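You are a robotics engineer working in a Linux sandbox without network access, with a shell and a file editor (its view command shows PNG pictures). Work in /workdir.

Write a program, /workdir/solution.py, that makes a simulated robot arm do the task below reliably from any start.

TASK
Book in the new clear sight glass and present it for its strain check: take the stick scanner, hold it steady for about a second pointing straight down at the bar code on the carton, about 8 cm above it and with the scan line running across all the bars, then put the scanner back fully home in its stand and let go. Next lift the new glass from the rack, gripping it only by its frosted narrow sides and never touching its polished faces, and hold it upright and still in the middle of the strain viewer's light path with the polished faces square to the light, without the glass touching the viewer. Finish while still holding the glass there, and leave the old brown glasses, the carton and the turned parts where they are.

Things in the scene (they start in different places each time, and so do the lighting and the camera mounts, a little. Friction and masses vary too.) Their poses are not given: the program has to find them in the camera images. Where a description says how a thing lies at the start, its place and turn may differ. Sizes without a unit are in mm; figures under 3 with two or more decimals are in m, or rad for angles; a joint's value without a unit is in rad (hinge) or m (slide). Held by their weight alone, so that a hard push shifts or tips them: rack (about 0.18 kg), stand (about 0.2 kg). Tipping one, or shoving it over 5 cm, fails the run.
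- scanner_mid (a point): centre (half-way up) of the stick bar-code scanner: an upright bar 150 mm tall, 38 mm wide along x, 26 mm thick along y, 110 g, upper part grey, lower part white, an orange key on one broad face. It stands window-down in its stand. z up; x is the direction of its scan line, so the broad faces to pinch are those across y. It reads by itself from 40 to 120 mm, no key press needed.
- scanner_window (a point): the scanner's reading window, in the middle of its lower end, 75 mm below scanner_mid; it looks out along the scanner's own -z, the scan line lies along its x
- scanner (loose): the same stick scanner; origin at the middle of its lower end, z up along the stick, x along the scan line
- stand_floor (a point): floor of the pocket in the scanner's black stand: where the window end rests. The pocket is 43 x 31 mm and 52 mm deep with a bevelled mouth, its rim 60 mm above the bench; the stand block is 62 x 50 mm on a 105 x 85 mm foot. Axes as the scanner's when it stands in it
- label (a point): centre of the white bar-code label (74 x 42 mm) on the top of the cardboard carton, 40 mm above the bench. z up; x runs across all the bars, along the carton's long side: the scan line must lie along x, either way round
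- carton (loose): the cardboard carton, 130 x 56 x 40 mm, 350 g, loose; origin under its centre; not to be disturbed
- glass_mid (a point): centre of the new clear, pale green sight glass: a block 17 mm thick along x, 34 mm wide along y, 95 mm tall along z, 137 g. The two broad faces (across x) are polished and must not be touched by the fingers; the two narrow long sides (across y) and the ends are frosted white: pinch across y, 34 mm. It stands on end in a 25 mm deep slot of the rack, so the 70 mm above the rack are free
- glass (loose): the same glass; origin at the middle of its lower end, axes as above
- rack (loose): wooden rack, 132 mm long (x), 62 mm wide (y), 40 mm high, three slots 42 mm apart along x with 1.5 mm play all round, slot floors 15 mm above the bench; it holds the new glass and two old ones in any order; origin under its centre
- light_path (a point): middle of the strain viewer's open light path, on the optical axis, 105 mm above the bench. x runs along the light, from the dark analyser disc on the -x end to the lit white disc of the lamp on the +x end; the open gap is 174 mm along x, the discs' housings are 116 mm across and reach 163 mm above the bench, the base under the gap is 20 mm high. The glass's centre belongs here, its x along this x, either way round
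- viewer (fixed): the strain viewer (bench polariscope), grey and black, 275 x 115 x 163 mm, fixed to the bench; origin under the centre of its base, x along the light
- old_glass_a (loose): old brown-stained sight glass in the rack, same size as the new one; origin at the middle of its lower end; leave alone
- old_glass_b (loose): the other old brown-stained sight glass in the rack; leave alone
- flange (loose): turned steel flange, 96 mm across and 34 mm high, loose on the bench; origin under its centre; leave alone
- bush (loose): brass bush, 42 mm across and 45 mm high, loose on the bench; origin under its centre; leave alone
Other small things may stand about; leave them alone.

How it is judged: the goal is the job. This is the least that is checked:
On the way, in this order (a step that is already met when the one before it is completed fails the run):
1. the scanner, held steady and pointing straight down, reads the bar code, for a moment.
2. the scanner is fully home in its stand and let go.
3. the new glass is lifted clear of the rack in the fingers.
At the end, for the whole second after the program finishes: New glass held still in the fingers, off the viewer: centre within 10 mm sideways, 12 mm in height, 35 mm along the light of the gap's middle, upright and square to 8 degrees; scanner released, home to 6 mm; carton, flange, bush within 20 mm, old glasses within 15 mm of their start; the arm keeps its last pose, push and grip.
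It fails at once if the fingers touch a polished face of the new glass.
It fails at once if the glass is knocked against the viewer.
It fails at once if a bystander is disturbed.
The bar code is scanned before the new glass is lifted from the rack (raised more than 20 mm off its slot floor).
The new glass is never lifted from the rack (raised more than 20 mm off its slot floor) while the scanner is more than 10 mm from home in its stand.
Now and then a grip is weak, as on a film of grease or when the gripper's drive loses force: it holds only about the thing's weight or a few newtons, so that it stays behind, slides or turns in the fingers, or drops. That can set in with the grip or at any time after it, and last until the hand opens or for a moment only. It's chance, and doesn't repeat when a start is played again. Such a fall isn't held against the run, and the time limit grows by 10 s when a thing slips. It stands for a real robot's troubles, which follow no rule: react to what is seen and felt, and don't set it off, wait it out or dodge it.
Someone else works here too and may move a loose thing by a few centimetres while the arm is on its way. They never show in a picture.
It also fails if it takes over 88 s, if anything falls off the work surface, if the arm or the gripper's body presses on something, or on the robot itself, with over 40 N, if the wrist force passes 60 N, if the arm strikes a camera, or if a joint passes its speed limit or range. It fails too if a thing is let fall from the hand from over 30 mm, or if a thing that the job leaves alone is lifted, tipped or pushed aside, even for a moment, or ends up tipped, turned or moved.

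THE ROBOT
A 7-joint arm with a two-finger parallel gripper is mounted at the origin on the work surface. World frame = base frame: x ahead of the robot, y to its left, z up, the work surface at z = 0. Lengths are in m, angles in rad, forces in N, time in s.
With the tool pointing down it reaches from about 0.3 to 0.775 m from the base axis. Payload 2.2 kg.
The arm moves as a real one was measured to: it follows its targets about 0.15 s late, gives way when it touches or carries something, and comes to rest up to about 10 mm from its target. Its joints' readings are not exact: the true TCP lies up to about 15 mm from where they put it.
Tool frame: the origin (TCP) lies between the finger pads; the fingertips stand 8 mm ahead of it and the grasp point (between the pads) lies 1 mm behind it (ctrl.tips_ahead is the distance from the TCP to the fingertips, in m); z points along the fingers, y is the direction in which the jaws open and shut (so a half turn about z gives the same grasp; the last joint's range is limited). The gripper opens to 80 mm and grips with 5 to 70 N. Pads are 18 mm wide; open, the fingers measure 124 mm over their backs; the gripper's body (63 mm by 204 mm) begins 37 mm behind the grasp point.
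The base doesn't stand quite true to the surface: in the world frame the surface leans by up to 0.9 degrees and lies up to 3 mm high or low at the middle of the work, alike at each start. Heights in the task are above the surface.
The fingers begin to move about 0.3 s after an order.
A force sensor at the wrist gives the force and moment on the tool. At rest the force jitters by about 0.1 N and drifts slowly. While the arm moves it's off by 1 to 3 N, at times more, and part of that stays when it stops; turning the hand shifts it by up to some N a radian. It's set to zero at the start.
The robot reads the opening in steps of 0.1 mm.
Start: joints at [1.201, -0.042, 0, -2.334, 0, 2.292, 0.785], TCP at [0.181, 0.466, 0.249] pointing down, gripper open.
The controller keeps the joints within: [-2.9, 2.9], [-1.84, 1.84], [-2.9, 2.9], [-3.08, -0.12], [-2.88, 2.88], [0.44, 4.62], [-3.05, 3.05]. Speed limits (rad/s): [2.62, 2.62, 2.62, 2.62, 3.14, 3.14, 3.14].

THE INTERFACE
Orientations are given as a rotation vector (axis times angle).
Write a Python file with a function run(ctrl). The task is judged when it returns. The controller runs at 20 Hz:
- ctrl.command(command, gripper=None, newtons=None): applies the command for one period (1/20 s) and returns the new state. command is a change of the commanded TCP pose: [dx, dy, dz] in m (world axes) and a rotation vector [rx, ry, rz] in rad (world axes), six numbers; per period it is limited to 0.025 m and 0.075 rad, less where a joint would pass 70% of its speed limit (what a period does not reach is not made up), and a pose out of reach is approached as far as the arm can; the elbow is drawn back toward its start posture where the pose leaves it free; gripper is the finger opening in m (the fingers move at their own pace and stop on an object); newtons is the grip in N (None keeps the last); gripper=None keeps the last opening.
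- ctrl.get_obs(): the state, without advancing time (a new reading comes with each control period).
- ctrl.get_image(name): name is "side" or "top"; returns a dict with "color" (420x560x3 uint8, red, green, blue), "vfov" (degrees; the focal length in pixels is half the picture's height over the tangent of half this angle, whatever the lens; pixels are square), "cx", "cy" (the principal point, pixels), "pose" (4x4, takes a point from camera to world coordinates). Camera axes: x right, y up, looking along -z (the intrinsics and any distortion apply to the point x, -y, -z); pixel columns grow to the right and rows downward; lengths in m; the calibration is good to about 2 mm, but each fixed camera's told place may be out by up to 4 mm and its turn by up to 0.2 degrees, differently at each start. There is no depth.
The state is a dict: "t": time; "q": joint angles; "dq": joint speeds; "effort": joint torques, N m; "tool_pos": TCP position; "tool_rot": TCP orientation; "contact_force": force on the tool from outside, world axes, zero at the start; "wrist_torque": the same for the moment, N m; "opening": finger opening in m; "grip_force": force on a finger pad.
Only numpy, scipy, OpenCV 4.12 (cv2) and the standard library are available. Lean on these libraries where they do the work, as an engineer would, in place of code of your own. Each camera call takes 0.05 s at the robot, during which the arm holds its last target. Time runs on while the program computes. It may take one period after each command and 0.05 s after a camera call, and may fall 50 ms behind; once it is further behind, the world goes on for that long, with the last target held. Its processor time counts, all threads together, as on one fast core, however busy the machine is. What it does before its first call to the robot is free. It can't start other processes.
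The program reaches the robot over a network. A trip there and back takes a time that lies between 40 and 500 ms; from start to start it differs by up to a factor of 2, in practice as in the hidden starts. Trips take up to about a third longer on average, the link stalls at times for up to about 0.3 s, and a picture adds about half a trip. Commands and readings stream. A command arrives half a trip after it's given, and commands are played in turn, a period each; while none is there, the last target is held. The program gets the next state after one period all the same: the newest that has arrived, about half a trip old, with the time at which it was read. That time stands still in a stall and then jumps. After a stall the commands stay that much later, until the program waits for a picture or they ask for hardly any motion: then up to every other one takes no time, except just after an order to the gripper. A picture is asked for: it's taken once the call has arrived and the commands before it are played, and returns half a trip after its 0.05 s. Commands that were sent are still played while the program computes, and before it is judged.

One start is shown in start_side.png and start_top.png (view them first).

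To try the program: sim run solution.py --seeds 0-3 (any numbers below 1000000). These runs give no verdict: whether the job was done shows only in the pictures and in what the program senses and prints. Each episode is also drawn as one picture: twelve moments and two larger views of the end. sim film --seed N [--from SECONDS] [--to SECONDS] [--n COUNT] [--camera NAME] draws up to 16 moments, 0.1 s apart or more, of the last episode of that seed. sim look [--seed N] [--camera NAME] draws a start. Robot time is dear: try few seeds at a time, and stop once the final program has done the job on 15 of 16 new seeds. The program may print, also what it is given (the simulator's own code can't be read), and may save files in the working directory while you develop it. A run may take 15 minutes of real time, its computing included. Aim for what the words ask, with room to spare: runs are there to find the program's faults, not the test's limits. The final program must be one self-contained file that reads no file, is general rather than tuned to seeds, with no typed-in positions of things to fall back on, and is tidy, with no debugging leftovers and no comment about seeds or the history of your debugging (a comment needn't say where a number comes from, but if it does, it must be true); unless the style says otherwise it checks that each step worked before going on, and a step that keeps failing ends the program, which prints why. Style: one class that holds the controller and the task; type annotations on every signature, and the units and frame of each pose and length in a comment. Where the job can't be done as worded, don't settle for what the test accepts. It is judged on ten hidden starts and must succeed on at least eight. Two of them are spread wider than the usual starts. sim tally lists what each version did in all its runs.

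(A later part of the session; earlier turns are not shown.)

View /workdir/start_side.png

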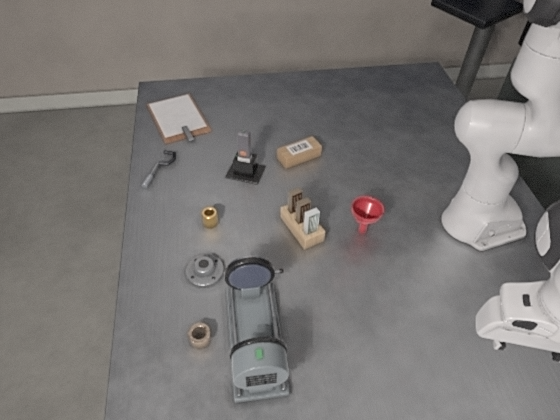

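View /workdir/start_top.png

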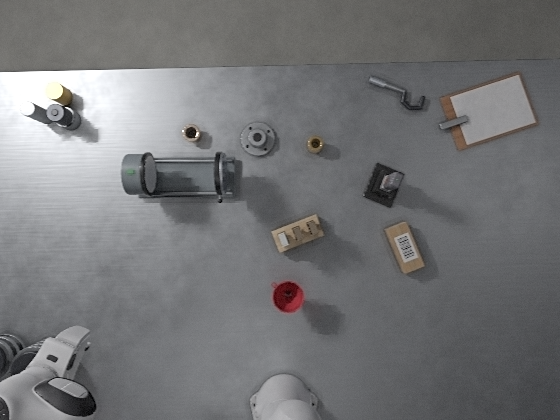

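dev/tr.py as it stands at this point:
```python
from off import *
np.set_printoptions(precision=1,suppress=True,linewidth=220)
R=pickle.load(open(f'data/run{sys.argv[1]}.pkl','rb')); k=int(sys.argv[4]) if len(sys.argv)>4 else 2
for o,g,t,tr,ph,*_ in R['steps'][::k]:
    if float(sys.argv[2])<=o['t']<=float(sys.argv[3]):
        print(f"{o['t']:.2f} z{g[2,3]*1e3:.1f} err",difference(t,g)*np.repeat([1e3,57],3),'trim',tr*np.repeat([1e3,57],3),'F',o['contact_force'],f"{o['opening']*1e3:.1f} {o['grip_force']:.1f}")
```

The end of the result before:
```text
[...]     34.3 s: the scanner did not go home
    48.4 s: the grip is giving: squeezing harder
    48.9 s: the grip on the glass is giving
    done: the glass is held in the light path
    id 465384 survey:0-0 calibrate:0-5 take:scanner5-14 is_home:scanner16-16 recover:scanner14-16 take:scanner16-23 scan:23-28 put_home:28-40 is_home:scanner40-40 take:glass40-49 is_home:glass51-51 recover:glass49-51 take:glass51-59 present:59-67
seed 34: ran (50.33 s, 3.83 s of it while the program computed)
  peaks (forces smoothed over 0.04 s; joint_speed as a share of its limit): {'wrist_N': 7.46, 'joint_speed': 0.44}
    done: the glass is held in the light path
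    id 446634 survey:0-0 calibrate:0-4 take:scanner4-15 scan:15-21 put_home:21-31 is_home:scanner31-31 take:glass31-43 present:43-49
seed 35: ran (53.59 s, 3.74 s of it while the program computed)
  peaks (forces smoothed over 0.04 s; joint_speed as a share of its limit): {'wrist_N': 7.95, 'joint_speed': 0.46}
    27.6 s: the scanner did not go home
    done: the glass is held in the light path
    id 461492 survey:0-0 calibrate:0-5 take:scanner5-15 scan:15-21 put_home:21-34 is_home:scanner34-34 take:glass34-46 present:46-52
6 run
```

```bash
cd /workdir && export OMP_NUM_THREADS=1; python3 dev/summ.py 6; cp data/z.png data/z0.png; python3 dev/show.py 461492 5 35; cp data/z.png data/z1.png;  python3 dev/tr.py 461492 24.5 32 3; python3 dev/show.py 465384 5 41;  python3 dev/tr.py 465384 31.5 39 3; python3 dev/show.py 449338 5 43;  python3 dev/tr.py 449338 33.5 41 3;
```

View /workdir/data/z1.png

```text
445034 moved {'stand': 0.5, 'rack': 0.9, 'carton': 0.6} dev [2.1 1.7 0.8] final [-1.3  0.5  3.2] [ 0.4 -0.2  0. ] grip [39.7 39.7]
    held fit ['0.88', '0.71', '0.70', '0.86', '0.84', '0.54', '0.60', '0.74', '0.74'] [[-1.0, 124.0], [-1.0, 124.0], [-2.0, 124.0], [-1.0, 124.0], [-1.0, 125.0], [1.0, 72.0], [1.0, 72.0], [1.0, 71.0], [1.0, 70.0]]
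459938 moved {'stand': 3.1, 'rack': 2.8, 'carton': 3.6} dev [1.2 2.5 0.7] final [-1.2 -0.2  0.4] [ 0.2 -0.  -0. ] grip [39.6 39.6]
    held fit ['0.91', '0.79', '0.79', '0.91', '0.84', '0.60', '0.66', '0.58', '0.59'] [[1.0, 121.0], [1.0, 122.0], [1.0, 121.0], [1.0, 121.0], [1.0, 121.0], [1.0, 72.0], [2.0, 72.0], [2.0, 71.0], [2.0, 70.0]]
449338 moved {'stand': 2.2, 'rack': 1.4, 'carton': 1.6} dev [1.2 2.1 1. ] final [-1.1 -0.4  3.4] [ 0.7 -0.2  0. ] grip [ 3.4 40. ]
    held fit ['0.87', '0.83', '0.83', '0.89', '0.88', '0.85', '0.64', '0.67', '0.64', '0.64'] [[-0.0, 125.0], [-0.0, 125.0], [-1.0, 125.0], [-0.0, 126.0], [-0.0, 125.0], [0.0, 126.0], [0.0, 71.0], [3.0, 75.0], [3.0, 74.0], [3.0, 73.0]]
465384 moved {'stand': 2.9, 'rack': 2.3, 'carton': 2.4} dev [2.3 2.3 1.2] final [0.5 0.5 2.7] [-0.3  0.   0. ] grip [25.9 40. ]
    held fit ['0.78', '0.81', '0.81', '0.80', '0.80', '0.69', '0.59', '0.71', '0.60', '0.60', '0.59', '0.59'] [[0.0, 125.0], [0.0, 124.0], [0.0, 124.0], [0.0, 125.0], [-0.0, 125.0], [-0.0, 126.0], [0.0, 72.0], [1.0, 74.0], [2.0, 72.0], [2.0, 70.0], [3.0, 69.0], [3.0, 68.0]]
446634 moved {'stand': 3.5, 'rack': 1.7, 'carton': 3.0} dev [1.6 2.9 2.3] final [-1.3 -0.3  0.2] [ 0.6 -0.1  0.1] grip [39.9 39.9]
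    held fit ['0.82', '0.86', '0.86', '0.85', '0.93', '0.59', '0.67', '0.57', '0.57'] [[1.0, 124.0], [1.0, 124.0], [1.0, 124.0], [1.0, 123.0], [1.0, 123.0], [2.0, 70.0], [4.0, 71.0], [3.0, 70.0], [3.0, 69.0]]
461492 moved {'stand': 2.1, 'rack': 1.5, 'carton': 1.9} dev [1.6 3.2 1.6] final [-1.1 -0.   1.4] [0.5 0.  0.2] grip [39.8 39.8]
    held fit ['0.92', '0.94', '0.92', '0.92', '0.91', '0.88', '0.62', '0.67', '0.64', '0.63'] [[0.0, 124.0], [0.0, 124.0], [0.0, 124.0], [-0.0, 124.0], [-0.0, 124.0], [-0.0, 125.0], [13.0, 69.0], [14.0, 70.0], [13.0, 69.0], [14.0, 68.0]]
5.3 calibrate: hand[-2.1  3.6 -6.   0.1]0.95  75.0 0.0 [-0.4  0.6  0.1]
7.6 look:stand hand[0.6 1.3 1.3 0. ]1.00 stand[ 0.5  0.4 -0.4 -0. ]0.89  75.0 0.0 [ 0.  -0.3 -0.2]
9.8 look:stand hand[-0.1 -0.1 -0.2  0. ]0.98 stand[ 0.1  0.1 -0.2 -0. ]0.89  75.0 0.0 [-0.3  0.1  0.1]
14.7 look:stand hand[ 0.3 -0.2  0.  -0. ]0.98 stand[ 0.2  0.1 -0.  -0. ]0.82 scanner[ 0.4 -0.3  0.3 -0. ]0.92 [  0.1   0.1 124.4] 25.8 39.8 [-0.4  0.1 -0.9]
17.7 look:carton hand[ 0.7 -0.1  0.4  0. ]0.98 carton[ 0.6 -0.2 -0.1 -0. ]0.74 scanner[ 0.8 -0.3  1.   0. ]0.94 [  0.1   0.1 123.9] 25.8 39.8 [-0.2  0.2 -0.9]
21.1 look:carton hand[ 0.4 -0.1 -0.   0. ]0.98 carton[ 0.3 -0.  -0.1 -0. ]0.74 scanner[ 0.2 -0.2 -0.4  0. ]0.92 [  0.1   0.2 124.2] 25.8 39.9 [-0.3  0.1 -1.2]
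24.0 look:stand hand[-0.2  0.6  0.2 -0. ]0.98 stand[ 0.1 -0.  -0.1 -0. ]0.87 scanner[-0.3  0.5  0.1 -0. ]0.92 [ -0.1   0.2 124.4] 25.8 39.8 [-0.4  0.1 -0.6]
27.6 look:stand hand[ 0.  -0.5 -0.3  0. ]0.98 stand[-0.1  0.  -0.  -0. ]0.86 scanner[-0.2 -0.4 -0.3  0. ]0.91 [ -0.3   0.3 124.3] 25.8 39.9 [-0.6 -0.3 -1. ]
32.0 look:stand hand[-0.1  0.1 -0.  -0. ]0.98 stand[ 0.1 -0.2 -0.1 -0. ]0.91 scanner[-0.3  0.1 -0.8 -0. ]0.88 [ -0.5   0.3 125.1] 25.8 39.8 [-1.   1.2  2.3]
34.4 is_home:scanner hand[ 0. -0. -0. -0.]1.00  75.0 0.0 [-0.1  0.6 -0.4]
24.53 z206.8 err [ 0.4 -1.1  6.1  0.8 -0.4  0.5] trim [ 2149.8   292.5 -1400.    -23.7    49.3    -0.6] F [ 0.1 -0.6  0. ] 25.8 39.9
24.68 z200.5 err [-1.4  0.1  7.8  0.7 -0.5  0.5] trim [ 2285.5   269.3 -1400.    -28.6    39.3    -0.6] F [-0.3  0.6 -1. ] 25.8 39.9
24.82 z194.7 err [-2.3  0.7  8.2  0.6 -0.5  0.5] trim [ 2400.    279.3 -1400.    -23.6    29.7     0.8] F [-0.3  0.3 -1. ] 25.8 39.8
24.98 z192.1 err [-2.3  0.7  4.1  0.6 -0.5  0.4] trim [ 2400.    308.3 -1400.    -12.6    20.3     2.8] F [-0.4  0.  -0.6] 25.8 39.8
25.13 z192.1 err [-1.7  0.6 -0.6  0.6 -0.5  0.5] trim [ 2400.    342.7 -1400.     -0.9    10.9     4.3] F [ 0.3  0.1 -1.7] 25.8 39.9
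25.28 z192.1 err [ 0.1  0.2 -0.1  0.6 -0.6  0.5] trim [ 2400.    363.  -1400.      5.5     4.5     4.8] F [-0.2 -0.  -1.5] 25.8 39.9
25.43 z192.1 err [ 1.1  0.2  2.   0.7 -0.4  0.6] trim [ 2400.    391.5 -1400.      4.4    -1.9     3.9] F [-0.4  0.2 -0.7] 25.8 39.8
25.58 z192.1 err [ 0.9  0.4  1.7  0.7 -0.4  0.6] trim [ 2399.4   562.6 -1400.     -6.6   -11.7     3.3] F [-0.4  0.1 -1.3] 25.8 39.8
25.73 z192.1 err [ 0.3  0.9 -0.   0.6 -0.5  0.6] trim [ 2396.8   704.3 -1400.    -15.4   -21.5     3.6] F [-0.3 -0.2 -1. ] 25.8 39.8
25.88 z192.1 err [ 0.4  1.5 -0.4  0.6 -0.5  0.5] trim [ 2385.1   714.7 -1400.    -14.5   -31.4     3.4] F [-0.7 -0.1 -0.9] 25.8 39.8
26.02 z192.1 err [ 1.5  1.4  0.5  0.5 -0.5  0.4] trim [ 2326.4   686.5 -1400.    -10.8   -41.7     3.3] F [-0.3 -0.6 -1. ] 25.8 39.9
26.18 z192.1 err [ 2.   1.3  1.1  0.4 -0.5  0.3] trim [ 2210.    751.3 -1400.    -14.3   -51.4     0.9] F [-0.5 -0.3 -0.9] 25.8 39.9
26.33 z192.1 err [ 1.8  1.3  1.1  0.2 -0.4  0.2] trim [ 2061.9   874.8 -1400.    -22.2   -59.6    -2.3] F [-0.3 -0.  -1.1] 25.8 39.9
26.48 z191.5 err [ 1.3  1.4  1.2  0.2 -0.2  0.1] trim [ 1910.5   960.5 -1400.    -28.4   -65.8    -5.4] F [-0.3 -0.2 -1.3] 25.8 39.8
26.63 z188.6 err [ 0.4  1.7  2.9  0.1 -0.1  0.1] trim [ 1762.8   971.2 -1400.    -30.    -70.1    -7.2] F [-0.  -0.2 -0.8] 25.8 39.8
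26.78 z183.7 err [-0.3  2.   4.7  0.1 -0.   0. ] trim [ 1623.8   974.6 -1400.    -27.3   -72.9    -6.6] F [-0.8  0.1 -0.9] 25.8 39.9
26.93 z177.4 err [-0.1  1.9  9.   0.  -0.1  0. ] trim [ 1491.4   977.  -1400.    -21.    -74.7    -4.5] F [-1.2  0.7  4.4] 25.8 39.8
27.08 z186.3 err [ 0.   0.  -0.3 -0.  -0.  -0. ] trim [ 1448.    980.  -1400.    -19.1   -75.1    -4.1] F [-0.4  0.1 -0.1] 25.8 39.9
27.23 z186.3 err [ 0.3  0.3 -0.2 -0.  -0.   0.1] trim [ 1448.    980.  -1400.    -19.1   -75.1    -4.1] F [-0.4 -0.4 -1.2] 25.8 39.9
27.38 z186.3 err [ 1.1  0.4  0.3 -0.1 -0.1  0.1] trim [ 1448.    980.  -1400.    -19.1   -75.1    -4.1] F [-0.4 -0.  -1. ] 25.8 39.9
27.99 z189.9 err [ 1.1  0.3 -3.3 -0.1 -0.1  0.1] trim [ 1418.2   983.6 -1400.    -20.2   -75.1    -5. ] F [-0.5 -0.3 -1.1] 25.8 39.9
28.14 z196.5 err [ 1.3  0.3 -8.8  0.   0.1  0.1] trim [ 1328.5   994.4 -1400.    -23.6   -75.     -7.5] F [-0.9  0.3 -1.6] 25.8 39.8
28.29 z196.5 err [ 2.8 -0.5 -2.3  0.1  0.2  0.1] trim [ 1233.    980.2 -1400.    -29.2   -74.9    -8.3] F [-0.1  0.1 -1. ] 25.8 39.9
28.43 z195.0 err [2.6 1.7 3.2 0.  0.1 0.1] trim [ 1123.4   932.8 -1400.    -41.8   -74.7    -9.3] F [-0.  -0.4 -0.7] 25.8 39.8
28.58 z192.1 err [1.2 6.2 3.5 0.1 0.3 0.1] trim [ 1081.4   967.6 -1400.    -56.5   -73.8    -9.9] F [-1.2  1.  -1.6] 25.8 39.8
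28.74 z192.1 err [ 0.1  2.8 -0.4 -0.   0.3 -0.3] trim [ 1002.7   861.9 -1400.    -56.    -72.9    -7.3] F [-0.3 -0.  -1.2] 25.8 39.8
28.89 z192.1 err [-0.5  1.3 -2.4 -0.1  0.3 -0.4] trim [  935.5   750.5 -1400.    -50.8   -72.2    -5.2] F [-0.2  0.1 -1.7] 25.8 39.8
29.04 z192.1 err [ 0.3  0.8 -1.5 -0.1  0.2 -0.4] trim [  874.5   592.9 -1400.    -42.3   -71.5    -3. ] F [-0.2 -1.3 -1.2] 25.8 39.8
29.19 z192.1 err [ 1.   0.4  0.  -0.2  0.  -0.4] trim [  783.2   449.1 -1400.    -36.2   -70.3    -2.1] F [-0.  -0.  -1.2] 25.8 39.8
29.34 z192.1 err [ 1.1  0.3  0.5 -0.2 -0.  -0.4] trim [  691.5   459.7 -1400.    -38.9   -69.1    -4.2] F [ 0.1  0.1 -1.3] 25.8 39.8
29.49 z192.1 err [ 1.   0.4  0.4 -0.2 -0.  -0.4] trim [  600.7   519.7 -1400.    -43.7   -67.9    -6.9] F [-0.2  0.1 -1.3] 25.8 39.8
29.64 z192.1 err [ 0.9  0.5  0.2 -0.2 -0.  -0.4] trim [  510.1   571.6 -1400.    -47.9   -66.7    -9.4] F [-0.3 -0.  -1.2] 25.8 39.8
29.78 z191.9 err [ 0.8  0.5  0.4 -0.2  0.  -0.4] trim [  419.    606.1 -1400.    -50.7   -65.5   -11.4] F [-0.2 -0.2 -1.2] 25.8 39.8
29.94 z189.8 err [ 0.6  0.6  2.2 -0.2  0.  -0.4] trim [  328.7   617.8 -1400.    -52.5   -64.3   -13.3] F [ 0.4  0.1 -0.8] 25.8 39.9
30.09 z185.5 err [-1.2  1.6  4.  -0.1  0.1 -0.4] trim [  238.4   626.3 -1400.    -52.5   -63.1   -14.2] F [-0.7  0.1 -1. ] 25.8 39.8
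30.24 z179.6 err [-2.1  2.1  7.  -0.2  0.1 -0.4] trim [  158.    634.9 -1400.    -43.5   -61.9   -11.6] F [-0.2  0.5 -1.4] 25.8 39.8
30.38 z172.5 err [-2.3  2.2  9.3 -0.2  0.1 -0.4] trim [   87.4   651.  -1400.    -29.2   -60.6    -7.9] F [-0.2  0.4 -1.1] 25.8 39.8
30.53 z164.7 err [-2.1  1.9 10.1 -0.2  0.1 -0.4] trim [   22.4   667.2 -1399.2   -13.9   -59.3    -4.1] F [-1.  -0.2 -1.2] 25.8 39.8
30.69 z156.8 err [-1.6  1.4  9.7 -0.1  0.1 -0.3] trim [  -35.5   677.1 -1391.8    -0.3   -57.9    -0.7] F [-0.2 -0.4 -1.7] 25.8 39.8
30.83 z149.2 err [-1.3  1.3  9.7 -0.1  0.2 -0.2] trim [  -87.6   679.5 -1380.9    10.1   -56.2     2.1] F [-0.   0.2 -0.9] 25.8 39.8
30.98 z142.5 err [-0.9  1.   8.7 -0.1  0.2 -0.1] trim [ -144.6   673.1 -1379.     18.4   -54.2     5. ] F [-0.5  0.1 -0.7] 25.8 39.8
31.14 z137.0 err [-0.5  0.8  6.5 -0.1  0.1  0. ] trim [ -208.1   664.3 -1387.2    24.5   -52.1     7.3] F [-0.1  0.3 -1.3] 25.8 39.8
31.29 z133.4 err [-0.2  0.7  4.1 -0.1  0.1  0.1] trim [ -276.4   656.5 -1400.     28.7   -49.8     9. ] F [ 0.1  0.5 -1.1] 25.8 39.8
31.44 z132.1 err [ 0.4  0.2  2.7 -0.2 -0.   0.1] trim [ -348.2   652.4 -1400.     31.5   -47.4     9.9] F [-0.3  0.8  1.9] 25.8 39.8
31.58 z132.1 err [ 0.4  0.1  2.6 -0.2 -0.   0.1] trim [ -416.6   664.9 -1400.     31.2   -44.9     8.5] F [-0.6  1.3  2.2] 25.8 39.8
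31.73 z132.1 err [ 0.6 -0.   2.7 -0.2 -0.   0.1] trim [ -459.1   675.2 -1400.     30.5   -43.3     7.2] F [-0.9  1.   2.1] 25.8 39.8
5.3 calibrate: hand[-2.9  3.6 -4.5  0.1]0.90  75.0 0.0 [-0.1  0.  -0.3]
7.4 look:stand hand[ 0.8  0.8 -0.6 -0.1]0.98 stand[0.3 0.5 0.1 0. ]0.79  75.0 0.0 [-0.5  0.3 -0.3]
9.1 look:stand hand[-0.6 -0.4 -0.6 -0. ]0.98 stand[ 0.1 -0.4 -0.1  0. ]0.80  75.0 0.0 [ 0.3 -0.2  0.2]
15.7 is_home:scanner hand[ 0. -0.  0.  0.]0.99  75.0 0.0 [ 0.1  0.4 -0.4]
16.6 look:stand hand[ 0.2 -0.4 -0.5  0. ]0.99 stand[ 0.4  0.  -0.1 -0. ]0.81  75.0 0.0 [ 0.1  0.4 -0.1]
18.7 look:stand hand[ 0.   0.1  0.2 -0. ]0.98 stand[ 0.3 -0.1 -0.1 -0. ]0.81  75.0 0.0 [-0.2 -0.3 -0.4]
22.7 look:stand hand[ 0.1 -0.1 -0.2  0.1]0.98 stand[ 0.   0.  -0.1 -0. ]0.73 scanner[ 0.1 -0.2  0.1  0. ]0.78 [  0.5   0.1 124.8] 25.8 40.0 [-0.  -0.1 -1.3]
25.7 look:carton hand[ 0.3 -0.1  0.4  0. ]1.00 carton[0.4 0.  0.1 0. ]0.74 scanner[ 0.4 -0.4  0.8  0. ]0.81 [  0.4   0.2 124.3] 25.8 40.0 [ 0.1 -0.2 -1.6]
28.4 look:carton hand[ 0.2 -0.1  0.  -0. ]1.00 carton[ 0.3 -0.   0.1  0. ]0.74 scanner[ 0.1 -0.2 -0.   0. ]0.81 [  0.3   0.2 124.4] 25.8 40.0 [-0.2 -0.1 -1.5]
31.2 look:stand hand[-0.1  0.4 -0.2  0. ]0.99 stand[ 0.1 -0.   0.   0. ]0.77 scanner[-0.2  0.1 -0.6  0. ]0.80 [  0.1   0.3 124.8] 25.8 40.0 [-0.   0.6 -1.2]
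34.3 look:stand hand[ 0.  -0.4  0.1  0. ]0.97 stand[ 0.2 -0.  -0.  -0. ]0.77 scanner[-0.1 -0.4 -0.2  0. ]0.80 [ -0.1   0.3 125.1] 25.8 40.0 [ 0.  -0.1 -1.4]
38.1 look:stand hand[-0.1  0.   0.1 -0. ]0.97 stand[ 0.1 -0.2 -0.1 -0. ]0.83 scanner[-0.1  0.2 -0.9 -0. ]0.69 [ -0.1   0.3 126.1] 25.8 40.0 [-0.4  0.2  0.8]
40.4 is_home:scanner hand[0. 0. 0. 0.]0.99  75.0 0.0 [ 0.3  0.  -0.2]
31.59 z210.3 err [-0.1 -0.1  3.9  0.1  0.1  0.6] trim [ 839.   -42.8 -251.5  -20.     6.4   -8.4] F [ 0.3  0.1 -1.5] 25.8 40.0
31.74 z205.4 err [-0.5  0.4  7.   0.   0.2  0.5] trim [ 837.4  -68.6 -277.5  -20.8    8.3   -6.3] F [-0.2 -0.  -1.9] 25.8 40.0
31.89 z199.0 err [-1.7  1.4  8.4 -0.1  0.2  0.5] trim [ 825.9  -80.8 -300.2  -18.1   10.9   -3.7] F [-0.2 -0.  -0.9] 25.8 40.0
32.04 z194.1 err [-2.   1.7  7.6 -0.1  0.1  0.5] trim [ 799.5  -67.9 -322.9   -8.    14.1   -0.1] F [-0.3 -0.7 -1. ] 25.8 40.0
32.19 z192.9 err [-1.7  1.6  2.6 -0.2  0.1  0.5] trim [ 759.6  -41.3 -348.9    4.6   17.6    3.1] F [-0.1 -0.3 -1.3] 25.8 40.0
32.34 z192.9 err [-1.2  1.2 -0.6 -0.2  0.1  0.5] trim [ 709.5  -10.7 -382.5   16.1   21.2    5.1] F [-0.3 -0.  -2.3] 25.8 40.0
32.49 z192.9 err [ 0.   0.2  1.2 -0.3  0.   0.5] trim [ 691.6   -1.3 -394.8   19.3   22.4    5.5] F [ 0.6 -0.3 -1.8] 25.8 40.0
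32.64 z192.9 err [ 0.4 -0.1  2.6 -0.2  0.1  0.5] trim [ 638.3  142.  -431.7   16.5   25.9    4. ] F [ 0.1 -0.1 -1.4] 25.8 40.0
32.79 z192.9 err [ 0.3  0.1  1.6 -0.1  0.1  0.5] trim [ 584.2  410.5 -471.2    5.6   29.3    2.8] F [ 0.3 -0.3 -1.4] 25.8 40.0
32.94 z192.8 err [-0.2  0.7  0.1  0.   0.2  0.5] trim [ 526.   567.2 -520.2   -0.7   32.1    3.1] F [ 0.5  0.  -1.3] 25.8 40.0
32.99 z190.6 err [-0.3  0.8  2.   0.   0.2  0.4] trim [ 483.8  556.9 -560.5    0.6   33.5    4.7] F [ 0.  -0.1 -1.7] 25.8 40.0
33.24 z186.3 err [ 0.1  0.6  5.4 -0.1 -0.   0.4] trim [ 462.   551.9 -582.4    1.5   34.1    5.6] F [ 0.1  0.2 -1.5] 25.8 40.0
33.39 z180.4 err [ 0.1  0.7 10.1 -0.1 -0.1  0.4] trim [ 390.4  565.8 -663.9    3.2   35.1    4.9] F [ 0.2  0.2 -1.2] 25.8 40.0
33.54 z173.3 err [-0.2  0.9 13.6 -0.1 -0.1  0.4] trim [ 319.   585.5 -747.4    5.3   35.8    3.8] F [0.1 0.3 0.6] 25.8 40.0
33.69 z186.6 err [-0.  -0.  -0.1  0.  -0.  -0. ] trim [ 246.6  609.1 -834.3    8.1   36.4    2.6] F [-0.7  0.6  6.3] 25.8 40.0
33.84 z186.6 err [-0.  -0.  -0.5 -0.  -0.1 -0.1] trim [ 246.6  609.1 -834.3    8.1   36.4    2.6] F [-1.5  1.4 13.1] 25.8 40.0
33.99 z186.6 err [ 0.4 -0.4  0.2 -0.1 -0.2 -0.1] trim [ 246.6  609.1 -834.3    8.1   36.4    2.6] F [-0.  -0.6 -1.5] 25.8 40.0
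34.14 z186.6 err [ 0.8 -0.8  0.8 -0.1 -0.3 -0.1] trim [ 246.6  609.1 -834.3    8.1   36.4    2.6] F [ 0.1 -0.  -1.5] 25.8 40.0
34.72 z193.5 err [ 0.8 -0.8 -5.3 -0.  -0.1 -0.1] trim [ 260.3  614.6 -823.4    4.6   36.     0.6] F [ 0.1 -0.  -1.6] 25.8 40.0
34.87 z197.3 err [ 1.3 -1.2 -6.5  0.1  0.  -0.1] trim [ 280.3  616.  -807.7   -0.4   35.4   -1.7] F [ 0.2  0.3 -2.2] 25.8 40.0
35.02 z197.3 err [ 2.1 -1.8  0.3  0.1  0.  -0.1] trim [ 300.4  589.1 -792.    -9.6   34.8   -3. ] F [-0.4 -0.2 -0.6] 25.8 40.0
35.17 z194.6 err [ 1.8  1.6  4.7 -0.1 -0.1  0.1] trim [ 298.   652.2 -797.4  -26.    34.2   -5.7] F [-0.4 -0.1 -1. ] 25.8 40.0
35.32 z193.2 err [0.8 3.2 3.1 0.1 0.1 0.2] trim [ 329.9  810.3 -777.3  -42.2   35.2   -9.2] F [ 0.4  1.  -1.6] 25.8 40.0
35.47 z193.2 err [-0.9  1.  -1.   0.1  0.2 -0.1] trim [ 304.4  796.7 -804.   -45.1   35.8   -8.2] F [ 0.  -0.1 -1.8] 25.8 40.0
35.62 z193.2 err [-1.3  0.4 -2.   0.1  0.2 -0.1] trim [ 295.1  763.5 -810.3  -43.1   35.9   -6.9] F [ 0.4 -0.  -1.2] 25.8 40.0
35.77 z193.2 err [-0.8 -0.1 -1.2  0.1  0.1 -0.1] trim [ 352.   530.9 -744.6  -30.7   36.2   -2.5] F [ 0.1 -0.1 -1.1] 25.8 40.0
35.92 z193.0 err [-0.3 -0.5 -0.2  0.   0.1 -0.1] trim [ 409.4  388.3 -678.6  -24.3   36.6   -0.1] F [-0.  -0.5 -1.3] 25.8 40.0
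36.07 z190.9 err [-0.4 -0.4  1.9  0.   0.1 -0.1] trim [ 468.6  380.4 -611.2  -24.8   37.     0.4] F [ 0.1 -0.1 -1. ] 25.8 40.0
36.22 z186.6 err [-0.9  0.   4.2 -0.1 -0.  -0.1] trim [ 526.6  375.9 -544.9  -24.9   37.3    0.8] F [ 0.3 -0.1 -1.2] 25.8 40.0
36.37 z180.6 err [-1.7  0.7  7.1 -0.1 -0.1 -0.1] trim [ 585.4  392.  -477.7  -20.9   37.7    0.9] F [-0.1  0.4 -1.6] 25.8 40.0
36.52 z173.6 err [-2.1  0.9  9.1 -0.1 -0.1 -0.1] trim [ 644.   422.9 -410.2  -12.    38.1    1.4] F [ 0.3 -0.5 -1.3] 25.8 40.0
36.67 z165.8 err [-2.   0.9  9.7 -0.1 -0.  -0.1] trim [ 702.8  455.9 -342.1   -0.8   38.4    2.3] F [-0.5 -0.3 -1.1] 25.8 40.0
36.82 z157.9 err [-1.7  0.6  9.7 -0.1 -0.  -0.2] trim [ 761.3  481.7 -273.8    9.9   38.7    3.5] F [ 0.5 -0.3 -1.8] 25.8 40.0
36.97 z150.3 err [-1.4  0.4  9.3 -0.  -0.  -0.2] trim [ 819.6  498.5 -205.2   18.7   38.9    4.6] F [ 0.4 -1.  -1.2] 25.8 40.0
37.12 z143.6 err [-1.1  0.1  8.2 -0.   0.  -0.2] trim [ 879.1  508.3 -135.    25.1   39.1    5.5] F [ 0.3 -0.1 -1. ] 25.8 40.0
37.27 z138.1 err [-0.8 -0.1  6.5 -0.  -0.  -0.2] trim [938.7 514.  -64.3  29.7  39.2   6.2] F [ 0.5 -0.5 -1.4] 25.8 40.0
37.42 z134.5 err [-0.7 -0.2  4.1 -0.  -0.  -0.2] trim [999.9 518.2   8.4  32.8  39.3   6.5] F [-0.4  0.  -1.9] 25.8 40.0
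37.57 z133.2 err [-0.  -0.2  2.3 -0.1 -0.1 -0.1] trim [1056.9  522.8   77.    35.    39.4    6.5] F [ 0.2 -0.5 -1. ] 25.8 40.0
37.72 z133.2 err [ 0.4 -0.4  2.2 -0.1 -0.1 -0.1] trim [1084.3  532.4  114.3   35.2   39.1    5.6] F [-0.4  0.3  0.9] 25.8 40.0
37.87 z133.2 err [ 0.5 -0.4  2.2 -0.1 -0.1 -0.1] trim [1085.7  542.3  121.2   33.7   38.8    4.3] F [-0.4  0.3  0.7] 25.8 40.0
38.43 z133.2 err [ 0.5 -0.4  2.2 -0.1 -0.1 -0.1] trim [1085.7  542.3  121.2   33.7   38.8    4.3] F [-0.4  0.5  1. ] 25.8 40.0
38.58 z133.2 err [ 0.5 -0.4  2.2 -0.1 -0.1 -0.1] trim [1085.7  542.3  121.2   33.7   38.8    4.3] F [-0.5  0.3  0.8] 25.8 40.0
38.73 z133.2 err [ 0.5 -0.4  2.2 -0.1 -0.1 -0.1] trim [1085.7  542.3  121.2   33.7   38.8    4.3] F [-0.5  0.4  0.8] 25.8 40.0
38.88 z133.2 err [ 0.4 -0.3  1.8 -0.  -0.1 -0.1] trim [1085.7  542.3  121.2   33.7   38.8    4.3] F [ 0.1 -0.1 -0.3] 36.6 0.0
5.3 calibrate: hand[-1.7  3.7 -5.5  0.4]0.98  75.0 0.0 [-0.1 -0.  -0.4]
7.3 look:stand hand[ 0.8  2.   1.6 -0.4]1.00 stand[-0.   0.4 -0.4 -0. ]0.95  75.0 0.0 [ 0.1  0.6 -0.4]
9.4 look:stand hand[-0.4 -0.4 -0.5 -0.1]1.00 stand[ 0.1 -0.1  0.1 -0. ]0.96  75.0 0.0 [ 0.2  0.2 -0.2]
14.8 is_home:scanner hand[-0. -0.  0.  0.]1.00  75.0 0.0 [0.4 0.4 0.1]
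15.6 look:stand hand[ 0.2 -0.   0.2 -0. ]1.00 stand[ 0.1 -0.1 -0.  -0. ]0.95  75.0 0.0 [-0.4  0.2 -0.2]
17.9 look:stand hand[-0.2 -0.1 -0.4 -0. ]1.00 stand[-0.  -0.1 -0.  -0. ]0.95  75.0 0.0 [0.1 0.2 0. ]
22.7 look:stand hand[ 0.3 -0.  -0.1  0. ]0.99 stand[ 0.   0.2 -0.1 -0. ]0.90 scanner[ 0.4 -0.1 -0.3  0. ]0.87 [ -0.    0.1 124.7] 25.8 40.0 [-0.   0.2 -1.4]
26.2 look:carton hand[-0.1 -0.1 -0.1  0. ]0.99 carton[-0.3  0.3 -0.3  0. ]0.78 scanner[-0.5 -0.8 -0.3 -0. ]0.83 [ -0.4   0.1 124.9] 25.8 40.0 [-0.   0.1 -1.4]
29.4 look:carton hand[-0.2  0.  -0.3  0. ]0.99 carton[-0.2  0.4  0.2 -0. ]0.78 scanner[-0.2 -0.1 -0.6  0. ]0.83 [ -0.6   0.  125.2] 25.8 40.0 [-0.   0.1 -1.1]
32.8 look:stand hand[-0.  -0.4 -0.1  0. ]1.00 stand[ 0.1 -0.1 -0.  -0. ]0.94 scanner[ 0.2 -0.5 -0.5  0. ]0.89 [ -0.5   0.1 125.7] 25.8 40.0 [ 0.2  0.7 -1.1]
36.5 look:stand hand[0.1 0.  0.1 0. ]0.99 stand[-0.  -0.1 -0.  -0. ]0.90 scanner[ 0.3 -0.   1.  -0. ]0.88 [ -0.2   0.1 124.8] 25.8 40.0 [ 0.2  0.1 -1.3]
40.4 look:stand hand[-0.1  0.1 -0.  -0. ]0.99 stand[-0.1  0.  -0.  -0. ]0.94 scanner[ 0.1  0.1 -0.9 -0. ]0.85 [  0.1   0.2 125.6] 25.8 40.0 [-0.3  0.3  0.9]
42.7 is_home:scanner hand[ 0. -0.  0.  0.]1.00  75.0 0.0 [0.4 0.7 0.3]
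33.51 z200.2 err [-1.6  1.   6.9  1.  -0.8  0.5] trim [ 1991.9   512.9 -1252.    -44.     20.9     2. ] F [ 0.1  0.1 -1. ] 25.8 40.0
33.66 z195.2 err [-2.   2.5  6.1  1.  -0.7  0.1] trim [ 2071.7   561.5 -1400.    -35.2     4.5    -0.3] F [ 0.7  0.8 -1.3] 25.8 40.0
33.81 z194.0 err [-1.6  2.9  1.3  1.1 -0.6  0.1] trim [ 2061.1   609.2 -1400.    -21.4   -13.     -0.8] F [ 0.2  0.6 -1.8] 25.8 40.0
33.96 z194.0 err [-0.6  2.2 -1.6  1.1 -0.5  0.1] trim [ 2004.3   633.5 -1400.     -8.    -30.7     0.5] F [-0.1  0.7 -1.7] 25.8 40.0
34.11 z194.0 err [ 1.2  1.8  0.2  0.9 -0.3  0.3] trim [ 1990.5   636.7 -1400.     -4.2   -36.5     1.1] F [ 0.5  0.8 -1. ] 25.8 40.0
34.26 z194.0 err [ 2.4  1.4  1.7  0.7 -0.3  0.5] trim [ 1897.1   635.7 -1400.     -7.    -49.8     0.5] F [-0.   0.5 -1.3] 25.8 40.0
34.41 z194.0 err [ 1.2  1.2  0.4  0.5 -0.2  0.6] trim [ 1765.    770.6 -1400.    -20.    -60.1    -1.6] F [-0.4  0.5 -1.9] 25.8 40.0
34.56 z194.0 err [ 0.6  1.  -0.7  0.4 -0.2  0.7] trim [ 1667.2   796.4 -1400.    -24.9   -67.2    -2.4] F [ 0.2  0.2 -1.2] 25.8 40.0
34.70 z194.0 err [ 0.6  1.2 -0.8  0.3 -0.1  0.8] trim [ 1586.8   731.8 -1400.    -23.3   -71.7    -2.9] F [ 0.1  0.2 -1.3] 25.8 40.0
34.85 z194.0 err [ 0.6  1.4 -0.7  0.2 -0.1  0.7] trim [ 1481.9   654.5 -1400.    -20.8   -74.8    -3.2] F [ 0.1  0.2 -1.1] 25.8 40.0
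35.01 z194.0 err [ 0.6  1.3 -0.6  0.1 -0.1  0.5] trim [ 1351.    582.7 -1400.    -18.5   -77.1    -3.6] F [ 0.1  0.1 -1.3] 25.8 40.0
35.16 z194.0 err [ 0.6  1.1 -0.3  0.1 -0.1  0.4] trim [ 1222.2   529.2 -1400.    -16.9   -78.8    -4.2] F [-0.   0.3 -1.1] 25.8 40.0
35.31 z192.7 err [ 0.6  1.   1.1  0.  -0.1  0.3] trim [ 1103.7   518.8 -1400.    -16.9   -80.2    -5. ] F [ 0.2  0.1 -1.2] 25.8 40.0
35.46 z189.1 err [-0.2  0.9  3.9  0.  -0.   0.1] trim [  996.5   523.9 -1400.    -17.5   -81.3    -6.1] F [ 0.3  0.3 -0.8] 25.8 40.0
35.60 z183.7 err [-1.   1.   6.6  0.   0.   0. ] trim [  925.5   528.  -1400.    -15.4   -82.1    -5.8] F [ 0.  -0.1 -0.5] 25.8 40.0
35.75 z176.9 err [-1.   0.9  9.2 -0.  -0.1 -0. ] trim [  880.9   533.7 -1400.     -9.4   -82.8    -4.2] F [-0.7  1.8  7.6] 25.8 40.0
35.90 z186.2 err [-0.   0.  -0.2 -0.  -0.  -0. ] trim [  855.3   539.6 -1400.     -4.9   -83.2    -3.2] F [-1.7  1.4  8.7] 25.8 40.0
36.06 z186.2 err [ 0.4  0.3  0.4 -0.1 -0.1  0. ] trim [  855.3   539.6 -1400.     -4.9   -83.2    -3.2] F [ 0.3  0.2 -1. ] 25.8 40.0
36.21 z186.2 err [ 0.6  0.5  0.5 -0.1 -0.1  0.1] trim [  855.3   539.6 -1400.     -4.9   -83.2    -3.2] F [ 0.3  0.1 -1.2] 25.8 40.0
36.78 z187.3 err [ 0.5  0.2 -0.7 -0.1 -0.1  0.1] trim [  855.3   539.6 -1400.     -4.9   -83.2    -3.2] F [ 0.5  0.3 -1.1] 25.8 40.0
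36.93 z196.0 err [ 0.6  0.2 -9.  -0.1 -0.   0.1] trim [  807.9   551.4 -1400.     -6.4   -81.8    -5.1] F [ 0.   0.4 -1.7] 25.8 40.0
37.08 z197.1 err [ 2.5 -0.4 -4.5 -0.1  0.2  0.1] trim [  753.6   552.8 -1400.     -9.3   -80.4    -6.4] F [ 0.6  0.5 -1.3] 25.8 40.0
37.23 z196.7 err [ 2.6 -0.3  2.5 -0.1  0.2  0.1] trim [  683.8   515.6 -1400.    -21.5   -78.5    -7.7] F [ 0.7  0.1 -1.3] 25.8 40.0
37.38 z193.5 err [ 0.6  3.7  4.5 -0.1  0.   0. ] trim [  672.6   621.1 -1372.    -40.9   -76.2   -10.7] F [ 0.7 -0.4 -1.8] 25.8 40.0
37.52 z193.1 err [-0.7  2.4  1.3 -0.1  0.2 -0.2] trim [  690.5   695.6 -1331.6   -48.3   -74.1   -12.2] F [ 0.9  0.3 -0.1] 25.8 40.0
37.67 z193.1 err [-1.6  0.3 -1.7 -0.1  0.3 -0.4] trim [  672.    650.2 -1307.    -43.2   -72.3   -10.1] F [-0.   0.1 -1.5] 25.8 40.0
37.83 z193.1 err [-1.3  0.2 -1.5 -0.1  0.3 -0.4] trim [  679.4   582.6 -1279.2   -38.4   -71.6    -8.4] F [ 0.3  0.3 -1.3] 25.8 40.0
37.98 z193.1 err [-0.2 -0.1 -0.4 -0.2  0.1 -0.4] trim [  693.1   428.1 -1204.4   -27.8   -69.5    -4.9] F [ 0.8  0.3 -1.2] 25.8 40.0
38.12 z192.5 err [ 0.1 -0.2  0.5 -0.2  0.1 -0.4] trim [  697.7   390.  -1139.2   -25.7   -67.4    -4.1] F [ 0.2  0.1 -0.9] 25.8 40.0
38.28 z189.6 err [-0.3 -0.   2.9 -0.2  0.1 -0.4] trim [  698.9   390.2 -1077.5   -26.5   -65.2    -4.3] F [ 0.8  0.2 -1.1] 25.8 40.0
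38.43 z184.7 err [-1.3  0.4  5.5 -0.2  0.  -0.4] trim [  698.5   392.7 -1017.8   -25.2   -63.2    -4. ] F [ 0.6  0.5 -1. ] 25.8 40.0
38.58 z178.3 err [-1.8  0.8  8.3 -0.2  0.  -0.4] trim [ 694.6  408.1 -962.8  -18.6  -61.2   -2.9] F [ 0.6  0.5 -0.7] 25.8 40.0
38.73 z170.9 err [-1.9  0.9  9.8 -0.2  0.  -0.4] trim [ 683.6  428.8 -916.6   -8.9  -59.6   -1.4] F [ 0.4 -0.2 -0.4] 25.8 40.0
38.88 z163.1 err [-1.6  1.  10.3 -0.1  0.  -0.4] trim [ 662.7  446.2 -882.7    1.3  -58.3    0.4] F [ 0.3 -0.4 -1. ] 25.8 40.0
39.03 z155.2 err [-1.2  0.8  9.8 -0.1  0.  -0.4] trim [ 632.1  456.9 -862.    10.1  -57.6    2. ] F [ 0.5  1.1 -1.3] 25.8 40.0
39.17 z147.9 err [-0.8  0.6  9.6 -0.1  0.  -0.4] trim [ 601.3  461.3 -845.7   16.7  -57.4    3.4] F [ 0.1  0.4 -1.1] 25.8 40.0
39.23 z141.5 err [-0.7  0.6 13.4 -0.1  0.  -0.4] trim [ 583.7  462.2 -834.6   19.8  -57.5    4.1] F [-0.3  0.5 -0.5] 25.8 40.0
39.23 z136.6 err [-0.8  0.7 18.3 -0.1  0.  -0.4] trim [ 583.7  462.2 -834.6   19.8  -57.5    4.1] F [-0.3  0.5 -0.5] 25.8 40.0
39.63 z133.7 err [ 0.1  0.2  9.5 -0.1 -0.1 -0.4] trim [ 569.1  463.8 -825.3   21.3  -58.     4.3] F [ 0.4  0.3 -1.3] 25.8 40.0
39.78 z133.1 err [ 0.1  0.3  8.5 -0.  -0.1 -0.4] trim [ 551.1  475.1 -812.4   21.1  -59.     3. ] F [ 0.3  0.  -0.5] 25.8 40.0
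39.92 z133.1 err [-0.1  0.3  3.4 -0.  -0.  -0.4] trim [ 533.   486.2 -801.    21.   -60.2    1.8] F [-0.1  0.2 -1.3] 25.8 40.0
40.08 z133.1 err [ 0.5  0.1  1.5 -0.1 -0.2 -0.4] trim [ 528.3  488.2 -796.9   21.4  -60.6    1.7] F [-0.7  0.5  2.3] 25.8 40.0
40.74 z133.1 err [ 0.5 -0.   1.5 -0.1 -0.2 -0.2] trim [ 528.3  488.2 -796.9   21.4  -60.6    1.7] F [-0.2  0.5  0.8] 25.8 40.0
40.88 z133.1 err [ 0.5 -0.   1.5 -0.1 -0.2 -0.2] trim [ 528.3  488.2 -796.9   21.4  -60.6    1.7] F [-0.   0.5  0.7] 25.8 40.0
```

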